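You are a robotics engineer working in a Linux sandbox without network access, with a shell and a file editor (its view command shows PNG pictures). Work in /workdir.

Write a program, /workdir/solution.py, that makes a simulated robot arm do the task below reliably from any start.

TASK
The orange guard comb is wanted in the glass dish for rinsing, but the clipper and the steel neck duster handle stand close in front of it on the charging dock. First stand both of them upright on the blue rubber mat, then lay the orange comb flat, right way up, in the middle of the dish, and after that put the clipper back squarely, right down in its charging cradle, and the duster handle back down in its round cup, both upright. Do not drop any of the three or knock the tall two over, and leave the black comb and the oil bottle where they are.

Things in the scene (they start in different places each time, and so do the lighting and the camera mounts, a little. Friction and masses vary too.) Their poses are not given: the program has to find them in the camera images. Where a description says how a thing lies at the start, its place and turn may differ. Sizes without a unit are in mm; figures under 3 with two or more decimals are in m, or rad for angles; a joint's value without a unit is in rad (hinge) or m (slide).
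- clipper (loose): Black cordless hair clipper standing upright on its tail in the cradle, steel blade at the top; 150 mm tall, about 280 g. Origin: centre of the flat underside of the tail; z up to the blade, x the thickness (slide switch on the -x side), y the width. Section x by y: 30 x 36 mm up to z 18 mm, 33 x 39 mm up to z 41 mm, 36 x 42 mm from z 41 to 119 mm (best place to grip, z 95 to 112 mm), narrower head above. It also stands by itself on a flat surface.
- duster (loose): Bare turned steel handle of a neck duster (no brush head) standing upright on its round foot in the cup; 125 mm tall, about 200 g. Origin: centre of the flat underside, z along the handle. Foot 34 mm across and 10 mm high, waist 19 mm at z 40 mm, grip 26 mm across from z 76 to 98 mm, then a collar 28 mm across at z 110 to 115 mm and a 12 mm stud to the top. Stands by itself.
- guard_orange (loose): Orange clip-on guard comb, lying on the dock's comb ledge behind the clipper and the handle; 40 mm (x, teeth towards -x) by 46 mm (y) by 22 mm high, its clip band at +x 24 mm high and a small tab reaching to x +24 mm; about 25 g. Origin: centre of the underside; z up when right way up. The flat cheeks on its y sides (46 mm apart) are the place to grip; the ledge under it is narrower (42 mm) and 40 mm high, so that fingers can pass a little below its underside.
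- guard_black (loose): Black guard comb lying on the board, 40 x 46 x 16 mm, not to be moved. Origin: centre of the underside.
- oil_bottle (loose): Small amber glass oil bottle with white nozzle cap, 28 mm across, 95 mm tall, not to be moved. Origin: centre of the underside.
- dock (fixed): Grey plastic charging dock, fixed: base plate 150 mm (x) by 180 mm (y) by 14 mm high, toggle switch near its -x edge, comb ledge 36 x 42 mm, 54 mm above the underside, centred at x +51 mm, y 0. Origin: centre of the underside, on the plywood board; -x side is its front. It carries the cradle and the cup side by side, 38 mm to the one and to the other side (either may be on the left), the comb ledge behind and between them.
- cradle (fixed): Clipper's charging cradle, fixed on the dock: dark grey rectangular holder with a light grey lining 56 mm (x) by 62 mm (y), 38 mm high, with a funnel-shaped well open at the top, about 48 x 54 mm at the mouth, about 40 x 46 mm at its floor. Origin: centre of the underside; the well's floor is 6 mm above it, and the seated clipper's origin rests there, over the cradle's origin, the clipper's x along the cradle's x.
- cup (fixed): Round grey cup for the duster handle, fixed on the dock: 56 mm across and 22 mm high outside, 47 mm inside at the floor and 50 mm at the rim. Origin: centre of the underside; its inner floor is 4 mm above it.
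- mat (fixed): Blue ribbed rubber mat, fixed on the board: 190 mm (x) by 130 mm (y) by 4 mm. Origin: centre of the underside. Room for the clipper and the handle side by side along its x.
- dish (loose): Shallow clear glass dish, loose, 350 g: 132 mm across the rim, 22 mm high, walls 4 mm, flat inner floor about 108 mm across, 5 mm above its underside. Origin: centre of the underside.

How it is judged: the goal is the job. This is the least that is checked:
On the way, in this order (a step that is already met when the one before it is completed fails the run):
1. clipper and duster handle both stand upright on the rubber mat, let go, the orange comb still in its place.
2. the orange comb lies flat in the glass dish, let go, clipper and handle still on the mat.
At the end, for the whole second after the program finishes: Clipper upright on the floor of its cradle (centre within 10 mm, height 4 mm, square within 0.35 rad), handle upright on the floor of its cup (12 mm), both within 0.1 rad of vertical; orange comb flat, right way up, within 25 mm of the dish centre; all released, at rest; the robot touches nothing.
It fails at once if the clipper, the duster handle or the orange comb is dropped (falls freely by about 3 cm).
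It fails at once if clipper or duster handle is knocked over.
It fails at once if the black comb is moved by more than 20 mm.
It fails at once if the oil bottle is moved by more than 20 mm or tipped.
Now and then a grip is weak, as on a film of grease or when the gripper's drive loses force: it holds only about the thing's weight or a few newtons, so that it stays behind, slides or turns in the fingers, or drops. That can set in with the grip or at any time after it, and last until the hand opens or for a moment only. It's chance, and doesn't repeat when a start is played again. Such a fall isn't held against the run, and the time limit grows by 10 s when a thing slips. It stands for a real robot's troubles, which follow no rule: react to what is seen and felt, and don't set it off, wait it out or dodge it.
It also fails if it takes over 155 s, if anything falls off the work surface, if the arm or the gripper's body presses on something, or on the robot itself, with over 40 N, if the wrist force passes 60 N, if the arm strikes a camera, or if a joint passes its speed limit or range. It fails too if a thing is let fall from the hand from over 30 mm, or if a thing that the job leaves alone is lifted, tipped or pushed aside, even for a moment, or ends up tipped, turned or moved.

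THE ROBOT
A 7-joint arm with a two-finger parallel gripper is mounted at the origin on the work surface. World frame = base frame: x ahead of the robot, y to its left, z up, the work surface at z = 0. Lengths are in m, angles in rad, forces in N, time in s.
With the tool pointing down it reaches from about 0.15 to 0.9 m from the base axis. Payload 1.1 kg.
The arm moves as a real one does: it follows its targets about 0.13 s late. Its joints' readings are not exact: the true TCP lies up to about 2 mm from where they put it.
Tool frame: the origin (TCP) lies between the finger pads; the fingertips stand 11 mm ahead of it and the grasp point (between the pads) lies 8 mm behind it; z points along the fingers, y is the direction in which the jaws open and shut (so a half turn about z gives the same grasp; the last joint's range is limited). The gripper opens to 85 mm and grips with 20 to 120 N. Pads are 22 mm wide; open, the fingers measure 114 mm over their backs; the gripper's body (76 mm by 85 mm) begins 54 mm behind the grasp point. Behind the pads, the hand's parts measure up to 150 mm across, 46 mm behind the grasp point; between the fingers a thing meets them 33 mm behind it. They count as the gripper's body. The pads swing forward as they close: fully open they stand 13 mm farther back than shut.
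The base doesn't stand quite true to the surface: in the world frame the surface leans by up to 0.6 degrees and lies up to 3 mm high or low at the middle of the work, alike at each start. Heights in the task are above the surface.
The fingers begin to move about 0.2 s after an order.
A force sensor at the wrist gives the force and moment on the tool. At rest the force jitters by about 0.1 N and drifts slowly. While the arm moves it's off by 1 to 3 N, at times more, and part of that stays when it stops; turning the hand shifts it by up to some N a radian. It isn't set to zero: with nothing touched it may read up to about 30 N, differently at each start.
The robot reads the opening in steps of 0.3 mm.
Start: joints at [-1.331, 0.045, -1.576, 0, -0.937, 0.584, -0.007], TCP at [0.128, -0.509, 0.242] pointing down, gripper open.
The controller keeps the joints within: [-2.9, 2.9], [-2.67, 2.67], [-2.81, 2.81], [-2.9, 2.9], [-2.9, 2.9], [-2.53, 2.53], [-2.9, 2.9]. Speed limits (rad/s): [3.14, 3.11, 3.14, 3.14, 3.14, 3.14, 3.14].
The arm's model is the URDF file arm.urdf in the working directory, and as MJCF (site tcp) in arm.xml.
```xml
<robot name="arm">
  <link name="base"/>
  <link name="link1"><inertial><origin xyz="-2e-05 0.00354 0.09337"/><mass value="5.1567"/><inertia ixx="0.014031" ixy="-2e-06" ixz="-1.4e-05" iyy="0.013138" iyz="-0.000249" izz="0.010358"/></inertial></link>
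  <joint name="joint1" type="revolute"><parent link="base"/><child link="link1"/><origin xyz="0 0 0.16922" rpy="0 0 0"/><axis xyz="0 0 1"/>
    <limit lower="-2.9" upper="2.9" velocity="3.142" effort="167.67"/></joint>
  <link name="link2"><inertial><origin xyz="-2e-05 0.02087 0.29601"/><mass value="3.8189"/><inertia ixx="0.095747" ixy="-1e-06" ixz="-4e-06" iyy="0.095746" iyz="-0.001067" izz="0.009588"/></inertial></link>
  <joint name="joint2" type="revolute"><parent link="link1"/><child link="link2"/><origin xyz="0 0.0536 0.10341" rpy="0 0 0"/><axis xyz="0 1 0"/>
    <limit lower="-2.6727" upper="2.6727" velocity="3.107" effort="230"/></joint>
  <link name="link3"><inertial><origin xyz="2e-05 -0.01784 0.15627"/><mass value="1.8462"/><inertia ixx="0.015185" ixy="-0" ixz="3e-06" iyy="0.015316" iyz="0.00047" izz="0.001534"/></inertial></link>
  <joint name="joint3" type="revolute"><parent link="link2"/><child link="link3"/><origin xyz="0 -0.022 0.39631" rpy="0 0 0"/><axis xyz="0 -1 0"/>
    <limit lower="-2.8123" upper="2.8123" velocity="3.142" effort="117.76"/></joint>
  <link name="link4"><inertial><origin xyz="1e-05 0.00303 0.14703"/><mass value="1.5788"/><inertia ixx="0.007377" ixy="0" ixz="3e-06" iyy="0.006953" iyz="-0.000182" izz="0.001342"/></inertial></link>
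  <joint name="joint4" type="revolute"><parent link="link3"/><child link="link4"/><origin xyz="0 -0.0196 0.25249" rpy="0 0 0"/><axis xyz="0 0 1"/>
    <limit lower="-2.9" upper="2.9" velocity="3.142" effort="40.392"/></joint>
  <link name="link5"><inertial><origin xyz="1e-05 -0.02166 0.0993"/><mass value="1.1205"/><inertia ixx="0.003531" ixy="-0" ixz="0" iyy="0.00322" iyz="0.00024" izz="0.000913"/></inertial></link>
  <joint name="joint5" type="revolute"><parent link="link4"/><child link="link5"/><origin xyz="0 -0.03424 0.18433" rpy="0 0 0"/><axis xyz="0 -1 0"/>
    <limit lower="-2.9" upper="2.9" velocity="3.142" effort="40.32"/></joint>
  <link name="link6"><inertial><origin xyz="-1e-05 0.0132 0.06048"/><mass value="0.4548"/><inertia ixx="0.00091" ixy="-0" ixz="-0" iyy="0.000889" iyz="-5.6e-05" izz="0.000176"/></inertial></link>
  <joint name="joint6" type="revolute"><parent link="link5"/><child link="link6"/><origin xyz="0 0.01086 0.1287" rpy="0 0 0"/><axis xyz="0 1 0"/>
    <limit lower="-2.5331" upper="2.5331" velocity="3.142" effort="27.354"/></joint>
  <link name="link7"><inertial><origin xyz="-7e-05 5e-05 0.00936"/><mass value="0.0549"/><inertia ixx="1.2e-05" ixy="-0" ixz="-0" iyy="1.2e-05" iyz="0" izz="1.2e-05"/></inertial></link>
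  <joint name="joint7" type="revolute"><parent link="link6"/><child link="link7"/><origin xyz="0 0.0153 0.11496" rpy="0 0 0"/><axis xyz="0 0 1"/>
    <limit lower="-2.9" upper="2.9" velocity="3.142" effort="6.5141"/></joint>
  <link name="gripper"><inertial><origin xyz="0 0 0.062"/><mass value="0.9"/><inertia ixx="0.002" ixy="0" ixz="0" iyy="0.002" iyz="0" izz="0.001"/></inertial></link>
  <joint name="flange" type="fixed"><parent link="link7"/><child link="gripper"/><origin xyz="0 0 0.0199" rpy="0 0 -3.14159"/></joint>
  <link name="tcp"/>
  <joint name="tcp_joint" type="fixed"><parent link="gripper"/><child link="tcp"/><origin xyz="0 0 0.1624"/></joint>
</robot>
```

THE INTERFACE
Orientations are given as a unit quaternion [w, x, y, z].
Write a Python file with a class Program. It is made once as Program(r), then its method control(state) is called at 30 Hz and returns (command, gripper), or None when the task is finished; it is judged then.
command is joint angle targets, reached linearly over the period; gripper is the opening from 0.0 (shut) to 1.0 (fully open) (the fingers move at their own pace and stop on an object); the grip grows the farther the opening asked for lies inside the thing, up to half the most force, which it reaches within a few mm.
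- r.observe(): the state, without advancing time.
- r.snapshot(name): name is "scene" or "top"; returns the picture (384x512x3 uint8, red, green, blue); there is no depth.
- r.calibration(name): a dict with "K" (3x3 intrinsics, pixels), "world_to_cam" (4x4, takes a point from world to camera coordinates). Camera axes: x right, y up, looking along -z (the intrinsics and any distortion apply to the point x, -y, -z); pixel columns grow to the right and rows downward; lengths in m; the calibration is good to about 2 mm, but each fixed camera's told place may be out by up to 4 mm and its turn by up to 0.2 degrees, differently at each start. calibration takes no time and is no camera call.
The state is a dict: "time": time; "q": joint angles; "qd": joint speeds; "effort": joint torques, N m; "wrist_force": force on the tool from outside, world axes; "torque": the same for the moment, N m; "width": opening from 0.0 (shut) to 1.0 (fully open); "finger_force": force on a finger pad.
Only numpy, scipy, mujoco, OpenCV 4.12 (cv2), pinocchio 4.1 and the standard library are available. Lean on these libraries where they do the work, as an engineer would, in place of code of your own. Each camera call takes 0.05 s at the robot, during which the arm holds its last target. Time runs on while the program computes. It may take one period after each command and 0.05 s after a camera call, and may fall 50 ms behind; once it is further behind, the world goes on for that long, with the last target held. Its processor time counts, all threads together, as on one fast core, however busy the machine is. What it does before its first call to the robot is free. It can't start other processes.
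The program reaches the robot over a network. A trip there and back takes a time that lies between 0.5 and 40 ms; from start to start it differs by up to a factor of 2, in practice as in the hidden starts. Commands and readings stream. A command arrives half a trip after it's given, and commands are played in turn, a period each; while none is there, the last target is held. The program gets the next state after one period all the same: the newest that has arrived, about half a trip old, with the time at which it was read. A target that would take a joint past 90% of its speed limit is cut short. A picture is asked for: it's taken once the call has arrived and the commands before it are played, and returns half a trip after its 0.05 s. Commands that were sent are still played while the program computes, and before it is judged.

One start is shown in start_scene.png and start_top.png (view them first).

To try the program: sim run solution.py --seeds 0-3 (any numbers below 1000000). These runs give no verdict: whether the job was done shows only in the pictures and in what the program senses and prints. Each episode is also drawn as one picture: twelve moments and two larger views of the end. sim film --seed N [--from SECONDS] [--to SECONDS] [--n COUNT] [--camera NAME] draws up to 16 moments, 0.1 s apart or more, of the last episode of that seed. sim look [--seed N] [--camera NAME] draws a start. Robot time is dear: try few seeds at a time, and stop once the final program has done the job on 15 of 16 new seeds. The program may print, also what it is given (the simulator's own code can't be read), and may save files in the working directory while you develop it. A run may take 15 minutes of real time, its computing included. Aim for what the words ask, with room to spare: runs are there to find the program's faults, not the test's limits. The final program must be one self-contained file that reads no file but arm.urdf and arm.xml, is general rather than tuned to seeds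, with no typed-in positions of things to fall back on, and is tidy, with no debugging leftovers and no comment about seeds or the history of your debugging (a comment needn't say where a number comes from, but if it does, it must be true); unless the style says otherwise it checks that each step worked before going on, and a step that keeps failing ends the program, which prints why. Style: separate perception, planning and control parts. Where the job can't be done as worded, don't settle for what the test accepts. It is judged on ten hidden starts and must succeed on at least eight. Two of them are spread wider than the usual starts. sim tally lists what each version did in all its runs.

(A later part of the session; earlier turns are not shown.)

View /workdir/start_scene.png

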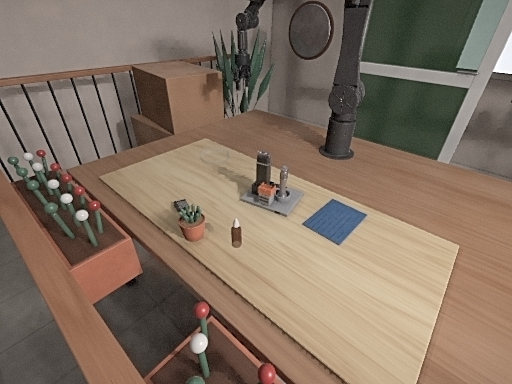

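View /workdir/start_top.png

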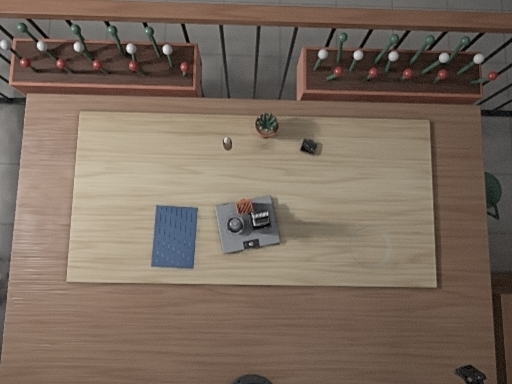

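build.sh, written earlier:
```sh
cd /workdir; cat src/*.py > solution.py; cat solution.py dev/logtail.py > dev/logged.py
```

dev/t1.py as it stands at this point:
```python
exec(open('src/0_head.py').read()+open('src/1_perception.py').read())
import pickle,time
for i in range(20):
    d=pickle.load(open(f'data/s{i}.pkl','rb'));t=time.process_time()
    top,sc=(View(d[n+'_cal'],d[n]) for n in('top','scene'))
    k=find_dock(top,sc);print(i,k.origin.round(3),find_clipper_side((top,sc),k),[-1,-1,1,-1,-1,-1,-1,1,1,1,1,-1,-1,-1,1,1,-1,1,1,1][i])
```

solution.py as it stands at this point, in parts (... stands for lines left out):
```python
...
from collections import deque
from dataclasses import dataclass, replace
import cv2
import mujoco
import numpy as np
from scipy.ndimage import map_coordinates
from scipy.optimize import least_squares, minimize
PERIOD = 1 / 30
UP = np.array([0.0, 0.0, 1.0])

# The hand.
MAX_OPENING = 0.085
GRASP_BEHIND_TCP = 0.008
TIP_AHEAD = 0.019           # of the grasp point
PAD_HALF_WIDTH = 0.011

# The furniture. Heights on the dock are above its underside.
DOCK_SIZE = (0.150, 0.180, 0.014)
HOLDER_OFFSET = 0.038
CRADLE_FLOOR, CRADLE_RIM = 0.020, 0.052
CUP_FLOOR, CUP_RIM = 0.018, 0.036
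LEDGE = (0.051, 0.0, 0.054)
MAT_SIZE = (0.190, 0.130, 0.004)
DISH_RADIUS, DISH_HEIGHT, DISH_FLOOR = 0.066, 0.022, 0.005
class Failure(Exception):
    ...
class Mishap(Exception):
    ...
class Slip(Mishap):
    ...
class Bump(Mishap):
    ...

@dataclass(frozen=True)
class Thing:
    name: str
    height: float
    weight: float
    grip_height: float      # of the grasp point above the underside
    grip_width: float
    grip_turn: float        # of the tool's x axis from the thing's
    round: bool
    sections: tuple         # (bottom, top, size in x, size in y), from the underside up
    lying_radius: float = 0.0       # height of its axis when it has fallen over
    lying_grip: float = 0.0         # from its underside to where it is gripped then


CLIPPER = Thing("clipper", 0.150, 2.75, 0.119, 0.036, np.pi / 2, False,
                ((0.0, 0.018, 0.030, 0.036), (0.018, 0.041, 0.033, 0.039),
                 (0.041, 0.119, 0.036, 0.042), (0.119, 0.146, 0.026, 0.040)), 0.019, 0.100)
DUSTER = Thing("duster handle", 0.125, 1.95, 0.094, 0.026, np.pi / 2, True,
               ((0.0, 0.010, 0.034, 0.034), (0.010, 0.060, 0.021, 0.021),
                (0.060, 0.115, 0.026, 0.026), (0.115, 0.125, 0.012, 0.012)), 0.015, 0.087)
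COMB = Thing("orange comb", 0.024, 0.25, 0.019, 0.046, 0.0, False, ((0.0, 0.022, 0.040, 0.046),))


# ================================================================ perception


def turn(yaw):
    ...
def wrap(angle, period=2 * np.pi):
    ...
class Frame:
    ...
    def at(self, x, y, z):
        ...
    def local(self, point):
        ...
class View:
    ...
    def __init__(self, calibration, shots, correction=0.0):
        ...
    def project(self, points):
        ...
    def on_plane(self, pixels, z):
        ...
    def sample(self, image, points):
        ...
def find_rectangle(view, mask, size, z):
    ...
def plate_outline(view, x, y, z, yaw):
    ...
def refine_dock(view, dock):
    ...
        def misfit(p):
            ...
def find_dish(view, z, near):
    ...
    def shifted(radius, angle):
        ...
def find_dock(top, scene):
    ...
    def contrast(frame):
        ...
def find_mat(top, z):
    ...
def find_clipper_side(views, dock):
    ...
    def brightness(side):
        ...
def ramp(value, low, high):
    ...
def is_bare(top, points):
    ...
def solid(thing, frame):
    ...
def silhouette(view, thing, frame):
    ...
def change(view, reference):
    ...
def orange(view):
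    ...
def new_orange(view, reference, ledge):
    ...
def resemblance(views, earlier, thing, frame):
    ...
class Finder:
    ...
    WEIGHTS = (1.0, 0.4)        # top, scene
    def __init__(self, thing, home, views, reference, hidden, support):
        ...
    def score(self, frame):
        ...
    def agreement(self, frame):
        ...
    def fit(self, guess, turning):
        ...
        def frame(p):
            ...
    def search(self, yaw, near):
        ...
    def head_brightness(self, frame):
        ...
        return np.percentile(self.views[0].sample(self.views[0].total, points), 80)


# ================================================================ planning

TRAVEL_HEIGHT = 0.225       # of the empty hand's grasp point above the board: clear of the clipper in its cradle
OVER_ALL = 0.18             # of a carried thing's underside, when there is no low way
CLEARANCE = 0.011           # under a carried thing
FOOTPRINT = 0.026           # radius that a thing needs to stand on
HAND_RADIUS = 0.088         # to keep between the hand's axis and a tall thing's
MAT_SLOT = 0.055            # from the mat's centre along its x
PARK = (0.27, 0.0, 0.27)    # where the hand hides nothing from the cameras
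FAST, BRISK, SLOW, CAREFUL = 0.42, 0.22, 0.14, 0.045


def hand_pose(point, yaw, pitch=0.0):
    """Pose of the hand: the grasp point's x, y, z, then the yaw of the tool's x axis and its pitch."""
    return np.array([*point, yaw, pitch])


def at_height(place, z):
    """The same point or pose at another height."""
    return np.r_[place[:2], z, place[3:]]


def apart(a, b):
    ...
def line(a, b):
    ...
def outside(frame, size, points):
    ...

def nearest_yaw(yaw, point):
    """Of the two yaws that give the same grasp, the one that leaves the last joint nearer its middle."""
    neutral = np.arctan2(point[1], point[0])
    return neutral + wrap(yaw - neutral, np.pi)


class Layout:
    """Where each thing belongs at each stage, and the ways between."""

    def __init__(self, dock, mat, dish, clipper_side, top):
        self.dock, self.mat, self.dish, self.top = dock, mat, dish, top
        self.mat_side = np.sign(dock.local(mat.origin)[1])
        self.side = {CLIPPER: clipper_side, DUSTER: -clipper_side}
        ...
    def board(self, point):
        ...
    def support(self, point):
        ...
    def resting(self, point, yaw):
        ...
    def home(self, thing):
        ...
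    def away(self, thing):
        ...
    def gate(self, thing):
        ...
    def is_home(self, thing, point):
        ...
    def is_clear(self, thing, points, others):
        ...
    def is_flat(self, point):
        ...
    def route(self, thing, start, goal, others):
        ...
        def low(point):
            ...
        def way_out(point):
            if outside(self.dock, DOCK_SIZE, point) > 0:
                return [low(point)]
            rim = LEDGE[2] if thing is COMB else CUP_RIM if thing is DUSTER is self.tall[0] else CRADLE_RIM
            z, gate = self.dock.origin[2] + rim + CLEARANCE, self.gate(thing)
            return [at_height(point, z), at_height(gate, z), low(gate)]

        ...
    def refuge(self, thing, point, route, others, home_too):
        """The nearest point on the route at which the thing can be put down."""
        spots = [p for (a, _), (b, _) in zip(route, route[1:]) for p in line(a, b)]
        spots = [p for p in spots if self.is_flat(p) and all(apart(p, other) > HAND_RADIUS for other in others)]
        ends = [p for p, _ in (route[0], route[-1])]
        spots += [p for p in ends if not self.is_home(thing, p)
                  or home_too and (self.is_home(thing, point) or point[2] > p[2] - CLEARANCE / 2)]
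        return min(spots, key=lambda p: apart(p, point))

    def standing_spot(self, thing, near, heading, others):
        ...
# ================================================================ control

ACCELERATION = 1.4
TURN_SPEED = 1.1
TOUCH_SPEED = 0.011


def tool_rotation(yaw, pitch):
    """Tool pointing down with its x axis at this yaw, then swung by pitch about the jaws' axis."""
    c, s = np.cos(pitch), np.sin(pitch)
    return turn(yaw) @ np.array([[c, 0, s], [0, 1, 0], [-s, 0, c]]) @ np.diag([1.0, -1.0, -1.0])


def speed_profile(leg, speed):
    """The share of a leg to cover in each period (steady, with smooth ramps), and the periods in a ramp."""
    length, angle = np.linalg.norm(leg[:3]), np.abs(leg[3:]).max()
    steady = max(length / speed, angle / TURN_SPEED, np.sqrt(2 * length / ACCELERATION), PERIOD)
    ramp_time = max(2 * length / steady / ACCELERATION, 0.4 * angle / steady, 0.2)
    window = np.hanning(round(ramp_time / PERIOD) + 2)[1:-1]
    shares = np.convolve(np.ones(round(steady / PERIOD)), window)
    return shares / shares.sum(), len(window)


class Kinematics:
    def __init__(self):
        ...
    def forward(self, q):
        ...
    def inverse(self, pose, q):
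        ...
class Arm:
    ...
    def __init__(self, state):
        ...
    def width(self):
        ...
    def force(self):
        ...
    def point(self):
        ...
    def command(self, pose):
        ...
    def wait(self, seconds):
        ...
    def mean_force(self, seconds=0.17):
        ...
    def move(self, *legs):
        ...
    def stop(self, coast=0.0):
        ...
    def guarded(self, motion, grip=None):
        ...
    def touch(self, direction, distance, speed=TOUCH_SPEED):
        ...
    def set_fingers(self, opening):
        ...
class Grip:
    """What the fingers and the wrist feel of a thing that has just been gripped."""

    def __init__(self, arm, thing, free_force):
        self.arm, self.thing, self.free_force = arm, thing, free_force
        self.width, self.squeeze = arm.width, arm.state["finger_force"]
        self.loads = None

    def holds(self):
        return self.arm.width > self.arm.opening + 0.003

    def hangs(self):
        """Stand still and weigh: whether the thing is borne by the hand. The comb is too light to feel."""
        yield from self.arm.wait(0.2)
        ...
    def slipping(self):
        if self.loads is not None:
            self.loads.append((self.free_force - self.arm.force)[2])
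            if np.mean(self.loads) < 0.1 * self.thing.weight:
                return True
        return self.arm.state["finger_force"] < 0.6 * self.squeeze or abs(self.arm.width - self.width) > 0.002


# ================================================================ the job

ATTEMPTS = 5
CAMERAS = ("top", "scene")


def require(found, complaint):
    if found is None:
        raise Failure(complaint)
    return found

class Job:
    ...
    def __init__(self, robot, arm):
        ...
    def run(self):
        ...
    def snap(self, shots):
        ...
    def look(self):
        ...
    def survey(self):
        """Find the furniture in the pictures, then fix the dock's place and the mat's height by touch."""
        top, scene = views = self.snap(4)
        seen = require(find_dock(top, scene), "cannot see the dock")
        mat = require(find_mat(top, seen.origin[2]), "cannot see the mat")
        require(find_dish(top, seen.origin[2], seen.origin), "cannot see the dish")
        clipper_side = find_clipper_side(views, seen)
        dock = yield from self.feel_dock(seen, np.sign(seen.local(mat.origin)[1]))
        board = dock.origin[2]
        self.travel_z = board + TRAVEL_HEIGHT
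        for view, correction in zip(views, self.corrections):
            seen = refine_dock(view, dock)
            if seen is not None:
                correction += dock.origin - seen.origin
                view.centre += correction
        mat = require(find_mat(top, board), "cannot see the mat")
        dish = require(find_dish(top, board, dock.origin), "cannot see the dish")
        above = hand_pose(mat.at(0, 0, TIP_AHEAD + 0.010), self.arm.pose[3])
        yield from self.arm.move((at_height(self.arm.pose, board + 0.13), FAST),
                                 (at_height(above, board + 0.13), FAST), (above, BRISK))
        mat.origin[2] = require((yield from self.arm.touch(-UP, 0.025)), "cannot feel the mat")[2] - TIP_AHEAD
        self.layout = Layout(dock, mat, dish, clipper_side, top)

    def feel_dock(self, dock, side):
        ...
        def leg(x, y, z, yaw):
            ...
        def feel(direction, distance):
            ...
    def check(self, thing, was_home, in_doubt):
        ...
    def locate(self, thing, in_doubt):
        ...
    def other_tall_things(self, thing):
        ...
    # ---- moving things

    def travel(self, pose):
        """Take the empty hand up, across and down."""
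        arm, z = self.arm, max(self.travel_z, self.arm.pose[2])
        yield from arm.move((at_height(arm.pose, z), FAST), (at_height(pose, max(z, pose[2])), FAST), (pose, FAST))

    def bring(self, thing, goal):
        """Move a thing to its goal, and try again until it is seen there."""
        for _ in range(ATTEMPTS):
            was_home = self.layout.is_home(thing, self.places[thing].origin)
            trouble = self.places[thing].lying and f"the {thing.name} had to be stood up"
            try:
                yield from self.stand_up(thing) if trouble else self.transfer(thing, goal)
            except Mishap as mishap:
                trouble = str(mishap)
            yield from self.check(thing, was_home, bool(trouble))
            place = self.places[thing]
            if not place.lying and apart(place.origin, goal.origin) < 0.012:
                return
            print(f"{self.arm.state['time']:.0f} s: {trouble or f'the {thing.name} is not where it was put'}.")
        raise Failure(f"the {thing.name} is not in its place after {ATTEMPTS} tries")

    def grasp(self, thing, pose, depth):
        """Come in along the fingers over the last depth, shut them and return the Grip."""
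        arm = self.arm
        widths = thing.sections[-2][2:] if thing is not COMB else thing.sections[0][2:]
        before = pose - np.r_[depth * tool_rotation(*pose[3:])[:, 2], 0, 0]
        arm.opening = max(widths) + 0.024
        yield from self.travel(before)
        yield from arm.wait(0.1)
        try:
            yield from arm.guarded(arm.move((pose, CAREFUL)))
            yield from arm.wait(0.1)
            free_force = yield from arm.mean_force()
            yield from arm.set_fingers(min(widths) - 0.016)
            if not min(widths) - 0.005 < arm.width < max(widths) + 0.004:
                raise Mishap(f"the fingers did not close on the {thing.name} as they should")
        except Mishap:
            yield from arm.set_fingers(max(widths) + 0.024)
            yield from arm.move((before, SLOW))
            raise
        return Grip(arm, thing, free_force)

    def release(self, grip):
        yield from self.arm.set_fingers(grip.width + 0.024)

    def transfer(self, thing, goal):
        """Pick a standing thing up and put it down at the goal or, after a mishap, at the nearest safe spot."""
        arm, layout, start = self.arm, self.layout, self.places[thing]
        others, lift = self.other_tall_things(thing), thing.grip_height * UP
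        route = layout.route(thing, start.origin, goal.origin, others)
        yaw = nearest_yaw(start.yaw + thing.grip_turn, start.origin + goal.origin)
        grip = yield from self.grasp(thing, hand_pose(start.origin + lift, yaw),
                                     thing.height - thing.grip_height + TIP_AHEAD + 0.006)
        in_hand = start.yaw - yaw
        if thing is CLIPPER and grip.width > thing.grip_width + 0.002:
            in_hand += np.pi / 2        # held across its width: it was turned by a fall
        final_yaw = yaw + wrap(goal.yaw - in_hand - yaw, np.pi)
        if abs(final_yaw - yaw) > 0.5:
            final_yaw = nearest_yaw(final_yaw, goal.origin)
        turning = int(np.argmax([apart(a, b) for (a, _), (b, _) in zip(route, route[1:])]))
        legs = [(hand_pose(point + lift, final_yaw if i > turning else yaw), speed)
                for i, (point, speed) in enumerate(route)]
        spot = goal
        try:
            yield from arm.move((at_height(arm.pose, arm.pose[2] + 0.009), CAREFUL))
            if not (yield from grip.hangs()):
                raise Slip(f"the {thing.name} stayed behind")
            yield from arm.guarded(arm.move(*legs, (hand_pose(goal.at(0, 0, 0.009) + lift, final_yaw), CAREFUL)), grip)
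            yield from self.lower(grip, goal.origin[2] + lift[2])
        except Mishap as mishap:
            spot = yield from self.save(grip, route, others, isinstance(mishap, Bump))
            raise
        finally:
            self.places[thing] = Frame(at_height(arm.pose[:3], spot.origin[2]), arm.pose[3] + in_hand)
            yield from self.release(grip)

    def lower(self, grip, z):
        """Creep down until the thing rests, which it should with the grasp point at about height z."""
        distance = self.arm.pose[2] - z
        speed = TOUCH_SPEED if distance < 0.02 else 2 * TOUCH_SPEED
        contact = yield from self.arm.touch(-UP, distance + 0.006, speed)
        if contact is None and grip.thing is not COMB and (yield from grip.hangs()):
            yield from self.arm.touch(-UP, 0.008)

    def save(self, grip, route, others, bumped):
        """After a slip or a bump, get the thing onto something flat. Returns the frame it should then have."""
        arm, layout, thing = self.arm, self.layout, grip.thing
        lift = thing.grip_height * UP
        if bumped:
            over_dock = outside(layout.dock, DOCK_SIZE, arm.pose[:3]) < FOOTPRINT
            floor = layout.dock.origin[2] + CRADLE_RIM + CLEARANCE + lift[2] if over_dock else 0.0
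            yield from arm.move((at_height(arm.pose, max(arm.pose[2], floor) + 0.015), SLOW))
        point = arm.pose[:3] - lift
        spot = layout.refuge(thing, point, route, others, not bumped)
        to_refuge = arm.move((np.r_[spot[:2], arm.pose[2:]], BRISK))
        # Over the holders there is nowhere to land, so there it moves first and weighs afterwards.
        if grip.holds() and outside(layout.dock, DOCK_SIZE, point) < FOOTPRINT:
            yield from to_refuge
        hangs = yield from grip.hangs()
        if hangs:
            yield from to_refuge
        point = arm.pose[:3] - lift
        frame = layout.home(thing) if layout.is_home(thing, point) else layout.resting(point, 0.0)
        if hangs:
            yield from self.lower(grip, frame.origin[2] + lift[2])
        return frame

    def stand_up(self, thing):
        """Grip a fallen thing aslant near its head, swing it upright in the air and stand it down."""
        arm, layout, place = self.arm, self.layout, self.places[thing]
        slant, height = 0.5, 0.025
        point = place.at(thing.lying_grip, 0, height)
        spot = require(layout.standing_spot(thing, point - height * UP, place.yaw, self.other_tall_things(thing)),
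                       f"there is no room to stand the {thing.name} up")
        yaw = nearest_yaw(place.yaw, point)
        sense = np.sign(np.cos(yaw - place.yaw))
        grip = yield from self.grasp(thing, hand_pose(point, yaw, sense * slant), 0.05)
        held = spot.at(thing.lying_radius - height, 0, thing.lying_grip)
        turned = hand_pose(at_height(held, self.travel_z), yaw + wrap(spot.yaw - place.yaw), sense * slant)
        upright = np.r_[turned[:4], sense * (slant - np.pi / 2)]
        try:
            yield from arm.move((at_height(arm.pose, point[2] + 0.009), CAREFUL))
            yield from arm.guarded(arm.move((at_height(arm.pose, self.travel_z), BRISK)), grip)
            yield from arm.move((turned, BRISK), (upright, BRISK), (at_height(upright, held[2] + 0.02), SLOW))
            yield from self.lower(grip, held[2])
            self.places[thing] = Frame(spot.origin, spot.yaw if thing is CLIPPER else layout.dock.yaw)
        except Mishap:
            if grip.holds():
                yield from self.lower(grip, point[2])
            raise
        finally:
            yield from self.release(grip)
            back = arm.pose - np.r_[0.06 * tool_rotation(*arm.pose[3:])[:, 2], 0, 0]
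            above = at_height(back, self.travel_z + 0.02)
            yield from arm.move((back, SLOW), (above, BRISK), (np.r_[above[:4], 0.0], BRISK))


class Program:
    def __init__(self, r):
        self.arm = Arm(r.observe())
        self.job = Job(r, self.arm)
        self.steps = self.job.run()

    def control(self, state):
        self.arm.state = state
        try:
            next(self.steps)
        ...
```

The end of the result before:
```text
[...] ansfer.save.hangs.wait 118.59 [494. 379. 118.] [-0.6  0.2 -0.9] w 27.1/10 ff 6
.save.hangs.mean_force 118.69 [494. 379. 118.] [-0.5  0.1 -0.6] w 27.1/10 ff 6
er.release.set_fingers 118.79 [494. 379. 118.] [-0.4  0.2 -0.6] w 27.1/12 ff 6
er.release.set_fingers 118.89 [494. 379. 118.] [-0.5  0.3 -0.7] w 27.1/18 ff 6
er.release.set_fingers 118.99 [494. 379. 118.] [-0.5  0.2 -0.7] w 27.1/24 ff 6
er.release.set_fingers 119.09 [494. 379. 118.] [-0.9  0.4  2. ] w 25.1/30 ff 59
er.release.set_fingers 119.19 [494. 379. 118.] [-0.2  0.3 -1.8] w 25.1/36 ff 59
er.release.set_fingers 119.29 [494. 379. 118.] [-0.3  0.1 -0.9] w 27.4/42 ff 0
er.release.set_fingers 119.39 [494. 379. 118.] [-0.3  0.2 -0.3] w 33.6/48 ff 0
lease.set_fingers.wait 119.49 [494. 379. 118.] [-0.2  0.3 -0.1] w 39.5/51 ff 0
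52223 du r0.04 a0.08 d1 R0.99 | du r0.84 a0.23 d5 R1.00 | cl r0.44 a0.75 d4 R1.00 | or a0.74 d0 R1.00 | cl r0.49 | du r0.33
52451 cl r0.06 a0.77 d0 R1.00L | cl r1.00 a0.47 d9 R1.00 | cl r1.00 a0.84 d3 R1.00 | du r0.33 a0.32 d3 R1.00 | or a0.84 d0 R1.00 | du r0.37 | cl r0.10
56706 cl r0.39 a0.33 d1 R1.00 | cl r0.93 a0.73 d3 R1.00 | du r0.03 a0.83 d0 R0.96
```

```bash
cd /workdir; python - <<'E'
def sub(f,*pairs):
    s=open(f).read()
    for a,b in pairs:
        assert a in s,a
        s=s.replace(a,b)
    open(f,'w').write(s)
sub('src/0_head.py',("PAD_HALF_WIDTH = 0.011\n","PAD_HALF_WIDTH = 0.011\nFULL_SQUEEZE = 60.0\n"),
('''    lying_grip: float = 0.0         # from its underside to where it is gripped then
''','''    lying_grip: float = 0.0         # from its underside to where it is gripped then

    @property
    def widths(self):
        """Least and most that the jaws may find at its thickest part, however it is turned."""
        thickest = max(self.sections, key=lambda section: section[1] - section[0])
        return min(thickest[2:]), max(thickest[2:])
'''),("thickest part","longest section"),("thickest =","longest ="),("min(thickest[2:]), max(thickest[2:])","min(longest[2:]), max(longest[2:])"),
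("    grip_width: float\n",""),("0.119, 0.036, np.pi","0.119, np.pi"),("0.094, 0.026, np.pi","0.094, np.pi"),("0.019, 0.046, 0.0,","0.019, 0.0,"))
sub('src/2_planning.py',("CLEARANCE = 0.011           # under a carried thing\n","CLEARANCE = 0.011           # under a carried thing\nRIM_CLEARANCE = 0.018       # the same over the holders, where a thing that slides must not catch\n"),
("rim + CLEARANCE","rim + RIM_CLEARANCE"),("p[2] - CLEARANCE / 2","p[2] - CLEARANCE"))
sub('src/3_control.py',('''        self.width, self.squeeze = arm.width, arm.state["finger_force"]
''','''        self.width = arm.width
'''),('''    def holds(self):''','''    def is_weak(self):
        return self.arm.state["finger_force"] < 0.6 * FULL_SQUEEZE

    def holds(self):'''),('self.arm.state["finger_force"] < 0.6 * self.squeeze or','self.is_weak() or'),
("        self.loads = None\n","        self.loads = None       # the latest readings of its weight, once it has been weighed\n"))
s=open('src/4_job.py').read()
s=s[:s.index("    def bring(")]+'''    def bring(self, thing, goal):
        """Move a thing to its goal, and try again until it is seen there."""
        for _ in range(ATTEMPTS):
            start, trouble = self.places[thing], None
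            try:
                yield from self.stand_up(thing) if start.lying else self.transfer(thing, goal)
            except Mishap as mishap:
                trouble = mishap
                print(f"{self.arm.state['time']:.0f} s: {trouble}.")
            yield from self.check(thing, self.layout.is_home(thing, start.origin), start.lying or trouble is not None)
            place = self.places[thing]
            if place.lying:
                print(f"{self.arm.state['time']:.0f} s: the {thing.name} has fallen over.")
            elif apart(place.origin, goal.origin) < 0.012:
                return
        raise Failure(f"the {thing.name} is not in its place after {ATTEMPTS} tries")

    def grasp(self, thing, pose, depth):
        """Come in along the fingers over the last depth, shut them and return the Grip."""
        arm, (least, most) = self.arm, thing.widths
        before = backed_off(pose, depth)
        arm.opening = most + FINGER_ROOM
        yield from self.travel(before)
        yield from arm.wait(0.1)
        try:
            yield from arm.guarded(arm.move((pose, CAREFUL)))
            yield from arm.wait(0.1)
            free_force = yield from arm.mean_force()
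            yield from arm.set_fingers(least - 0.016)
            grip = Grip(arm, thing, free_force)
            if not least - 0.005 < grip.width < most + 0.004:
                raise Mishap(f"the fingers did not close on the {thing.name} as they should")
            if grip.is_weak():
                raise Slip(f"the grip on the {thing.name} is weak")
        except Mishap:
            yield from arm.set_fingers(most + FINGER_ROOM)
            yield from arm.move((before, SLOW))
            raise
        return grip

    def release(self, grip):
        """Open the fingers; only a little for the comb, to keep them off the dish's wall."""
        yield from self.arm.set_fingers(grip.width + FINGER_ROOM * (0.6 if grip.thing is COMB else 1.0))

    def transfer(self, thing, goal):
        """Pick a standing thing up and put it down at the goal or, after a mishap, at the nearest safe spot."""
        arm, start = self.arm, self.places[thing]
        others, lift = self.other_tall_things(thing), thing.grip_height * UP
        route = self.layout.route(thing, start.origin, goal.origin, others)
        yaw = nearest_yaw(start.yaw + thing.grip_turn, start.origin + goal.origin)
        grip = yield from self.grasp(thing, hand_pose(start.origin + lift, yaw),
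                                     thing.height - thing.grip_height + TIP_AHEAD + 0.006)
        in_hand = start.yaw - yaw
        if thing is CLIPPER and grip.width > np.mean(thing.widths) - 0.001:
            in_hand += np.pi / 2        # held across its width: it was turned by a fall
        trouble = None
        try:
            yield from arm.move((at_height(arm.pose, arm.pose[2] + 0.009), CAREFUL))
            if not (yield from grip.hangs()):
                raise Slip(f"the {thing.name} stayed behind")
            yield from arm.guarded(arm.move(*carry_legs(thing, route, goal, yaw, goal.yaw - in_hand)), grip)
            ground = goal.origin[2]
            yield from self.lower(grip, ground + lift[2])
        except Mishap as mishap:
            trouble = mishap
            ground = yield from self.save(grip, route, others, isinstance(mishap, Bump))
        self.places[thing] = Frame(at_height(arm.pose[:3], ground), arm.pose[3] + in_hand)
        yield from self.release(grip)
        if trouble:
            raise trouble

    def lower(self, grip, z):
        """Creep down until the thing rests, which it should with the grasp point at about height z."""
        distance = self.arm.pose[2] - z
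        speed = TOUCH_SPEED if distance < 0.02 else 2 * TOUCH_SPEED
        contact = yield from self.arm.touch(-UP, distance + 0.006, speed)
        if contact is None and not grip.is_weak() and (yield from grip.hangs()):
            require((yield from self.arm.touch(-UP, 0.012)), f"the {grip.thing.name} finds nothing to rest on")

    def save(self, grip, route, others, bumped):
        """After a slip or a bump, get the thing onto something flat. Returns the height of that."""
        arm, layout, thing = self.arm, self.layout, grip.thing
        lift = thing.grip_height * UP
        over_dock = outside(layout.dock, DOCK_SIZE, arm.pose[:3]) < FOOTPRINT
        if bumped:
            least = layout.dock.origin[2] + CRADLE_RIM + RIM_CLEARANCE + lift[2] if over_dock else 0.0
            yield from arm.move((at_height(arm.pose, max(arm.pose[2], least) + 0.015), SLOW))
        spot = layout.refuge(thing, arm.pose[:3] - lift, route, others, not bumped)
        if layout.is_home(thing, spot):
            arm.stop()
        to_refuge = (np.r_[spot[:2], arm.pose[2:]], BRISK)
        # Over the holders there is nowhere to land, so there it moves first and weighs afterwards.
        if over_dock and grip.holds():
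            yield from arm.move(to_refuge)
        hangs = yield from grip.hangs()
        if hangs:
            yield from arm.move(to_refuge)
        point = arm.pose[:3]
        ground = layout.home(thing).origin[2] if layout.is_home(thing, point) else layout.support(point)
        if hangs:
            yield from self.lower(grip, ground + lift[2])
        return ground

    def stand_up(self, thing):
        """Grip a fallen thing aslant near its head, swing it upright in the air and stand it down."""
        arm, layout, place = self.arm, self.layout, self.places[thing]
        slant, height = 0.5, 0.025
        point = place.at(thing.lying_grip, 0, height)
        spot = require(layout.standing_spot(thing, point - height * UP, place.yaw, self.other_tall_things(thing)),
                       f"there is no room to stand the {thing.name} up")
        yaw = nearest_yaw(place.yaw, point)
        sense = np.sign(np.cos(yaw - place.yaw))
        grip = yield from self.grasp(thing, hand_pose(point, yaw, sense * slant), 0.05)
        held = spot.at(thing.lying_radius - height, 0, thing.lying_grip)
        turned = hand_pose(at_height(held, self.travel_z), yaw + wrap(spot.yaw - place.yaw), sense * slant)
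        upright = np.r_[turned[:4], sense * (slant - np.pi / 2)]
        trouble = None
        try:
            yield from arm.move((at_height(arm.pose, point[2] + 0.009), CAREFUL))
            yield from arm.wait(0.2)
            yield from arm.guarded(arm.move((at_height(arm.pose, self.travel_z), BRISK)), grip)
            yield from arm.move((turned, BRISK), (upright, BRISK), (at_height(upright, held[2] + 0.02), SLOW))
            yield from self.lower(grip, held[2])
            self.places[thing] = Frame(spot.origin, spot.yaw if thing is CLIPPER else layout.dock.yaw)
        except Mishap as mishap:
            trouble = mishap
            if grip.holds():
                yield from self.lower(grip, point[2])
        yield from self.release(grip)
        back = backed_off(arm.pose, 0.06)
        above = at_height(back, max(back[2], self.travel_z + 0.02))
        yield from arm.move((back, SLOW), (above, BRISK), (np.r_[above[:4], 0.0], BRISK))
        if trouble:
            raise trouble


'''+s[s.index("class Program"):]
open('src/4_job.py','w').write(s)
sub('src/4_job.py',("ATTEMPTS = 5\n","ATTEMPTS = 5\nFINGER_ROOM = 0.024         # by which the fingers open wider than a thing\n"),
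("        above = hand_pose(mat.at(0, 0, TIP_AHEAD + 0.010), self.arm.pose[3])\n","        radial = np.arctan2(mat.origin[1], mat.origin[0])\n        above = hand_pose(mat.at(0, 0, TIP_AHEAD + 0.012), np.clip(self.arm.pose[3], radial - 2, radial + 2))\n"),("touch(-UP, 0.025)","touch(-UP, 0.03)"))
s=open('src/3_control.py').read();a=s.index("def tool_rotation");b=s.index("def speed_profile");tr=s[a:b]
open('src/3_control.py','w').write(s[:a]+s[b:])
sub('src/2_planning.py',("def at_height(",tr+'''def backed_off(pose, distance):
    """The pose drawn back along the fingers."""
    return pose - np.r_[distance * tool_rotation(*pose[3:])[:, 2], 0, 0]


def at_height('''),("class Layout:",'''def carry_legs(thing, route, goal, yaw, goal_yaw):
    """The hand's legs along a route to just above the goal. It turns on the longest of them."""
    final_yaw = yaw + wrap(goal_yaw - yaw, np.pi)
    if abs(final_yaw - yaw) > 0.5:
        final_yaw = nearest_yaw(final_yaw, goal.origin)
    longest = np.argmax([apart(a, b) for (a, _), (b, _) in zip(route, route[1:])])
    return [(hand_pose(point + thing.grip_height * UP, final_yaw if i > longest else yaw), speed)
            for i, (point, speed) in enumerate(route + [(goal.at(0, 0, 0.009), CAREFUL)])]


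class Layout:'''))
E
sh dev/build.sh; awk 'length>120' solution.py; python -c "
exec(open('solution.py').read());print(CLIPPER.widths,DUSTER.widths,COMB.widths)"
mk(){ (cat dev/logged.py; echo "PLAN=$2"; cat dev/inject.py) > dev/$1.py; }
mk i1 "[('du',False,'lift'),('cl',True,'grasp')]"
mk i2 "[('du',True,'low'),('cl',True,'high')]"
mk i3 "[('du',False,'high'),('or',False,'low')]"
(sim run dev/i1.py --seeds 6 > /tmp/o1 &  sim run dev/i2.py --seeds 3 >/tmp/o2 & sim run dev/i3.py --seeds 8 > /tmp/o3; wait); cat /tmp/o[123]
```

```text
(0.036, 0.042) (0.026, 0.026) (0.04, 0.046)
seed 6: ran (146.26 s, 1.01 s of it while the program computed)
  peaks (forces smoothed over 0.04 s; joint_speed as a share of its limit): {'wrist_N': 14.36, 'joint_speed': 0.49}
  printed:
    /workdir/data/r_2176696706.pkl
    26 s: the grip on the clipper is weak.
    39 s: the clipper slipped.
    inject du lift 60.4
    65 s: the duster handle slipped.
    104 s: the grip on the duster handle is weak.
    inject cl grasp 125.7
    128 s: the clipper stayed behind.
    Done: the comb is in the dish, the clipper and the duster handle are back on the dock.
seed 6 drawn, picture: /workdir/pics/film_42_6.png
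1 run
seed 3: ran (158.55 s, 1.69 s of it while the program computed)
  peaks (forces smoothed over 0.04 s; joint_speed as a share of its limit): {'wrist_N': 28.36, 'joint_speed': 0.53}
  printed:
    /workdir/data/r_2176685898.pkl
    46 s: the duster handle slipped.
    59 s: the duster handle slipped.
    inject du low 94.9
    99 s: the duster handle slipped.
    inject cl high 122.0
    124 s: the clipper slipped.
    126 s: the clipper has fallen over.
    Done: the comb is in the dish, the clipper and the duster handle are back on the dock.
seed 3 drawn, picture: /workdir/pics/film_41_3.png
1 run
seed 8: ran (73.48 s, 1.27 s of it while the program computed)
  peaks (forces smoothed over 0.04 s; joint_speed as a share of its limit): {'wrist_N': 14.54, 'joint_speed': 0.62}
  printed:
    /workdir/data/r_2176691810.pkl
    inject du high 41.1
    43 s: the duster handle slipped.
    45 s: the duster handle has fallen over.
    69 s: the grip on the duster handle is weak.
    Giving up: cannot find the duster handle.
seed 8 drawn, picture: /workdir/pics/film_43_8.png
1 run
```

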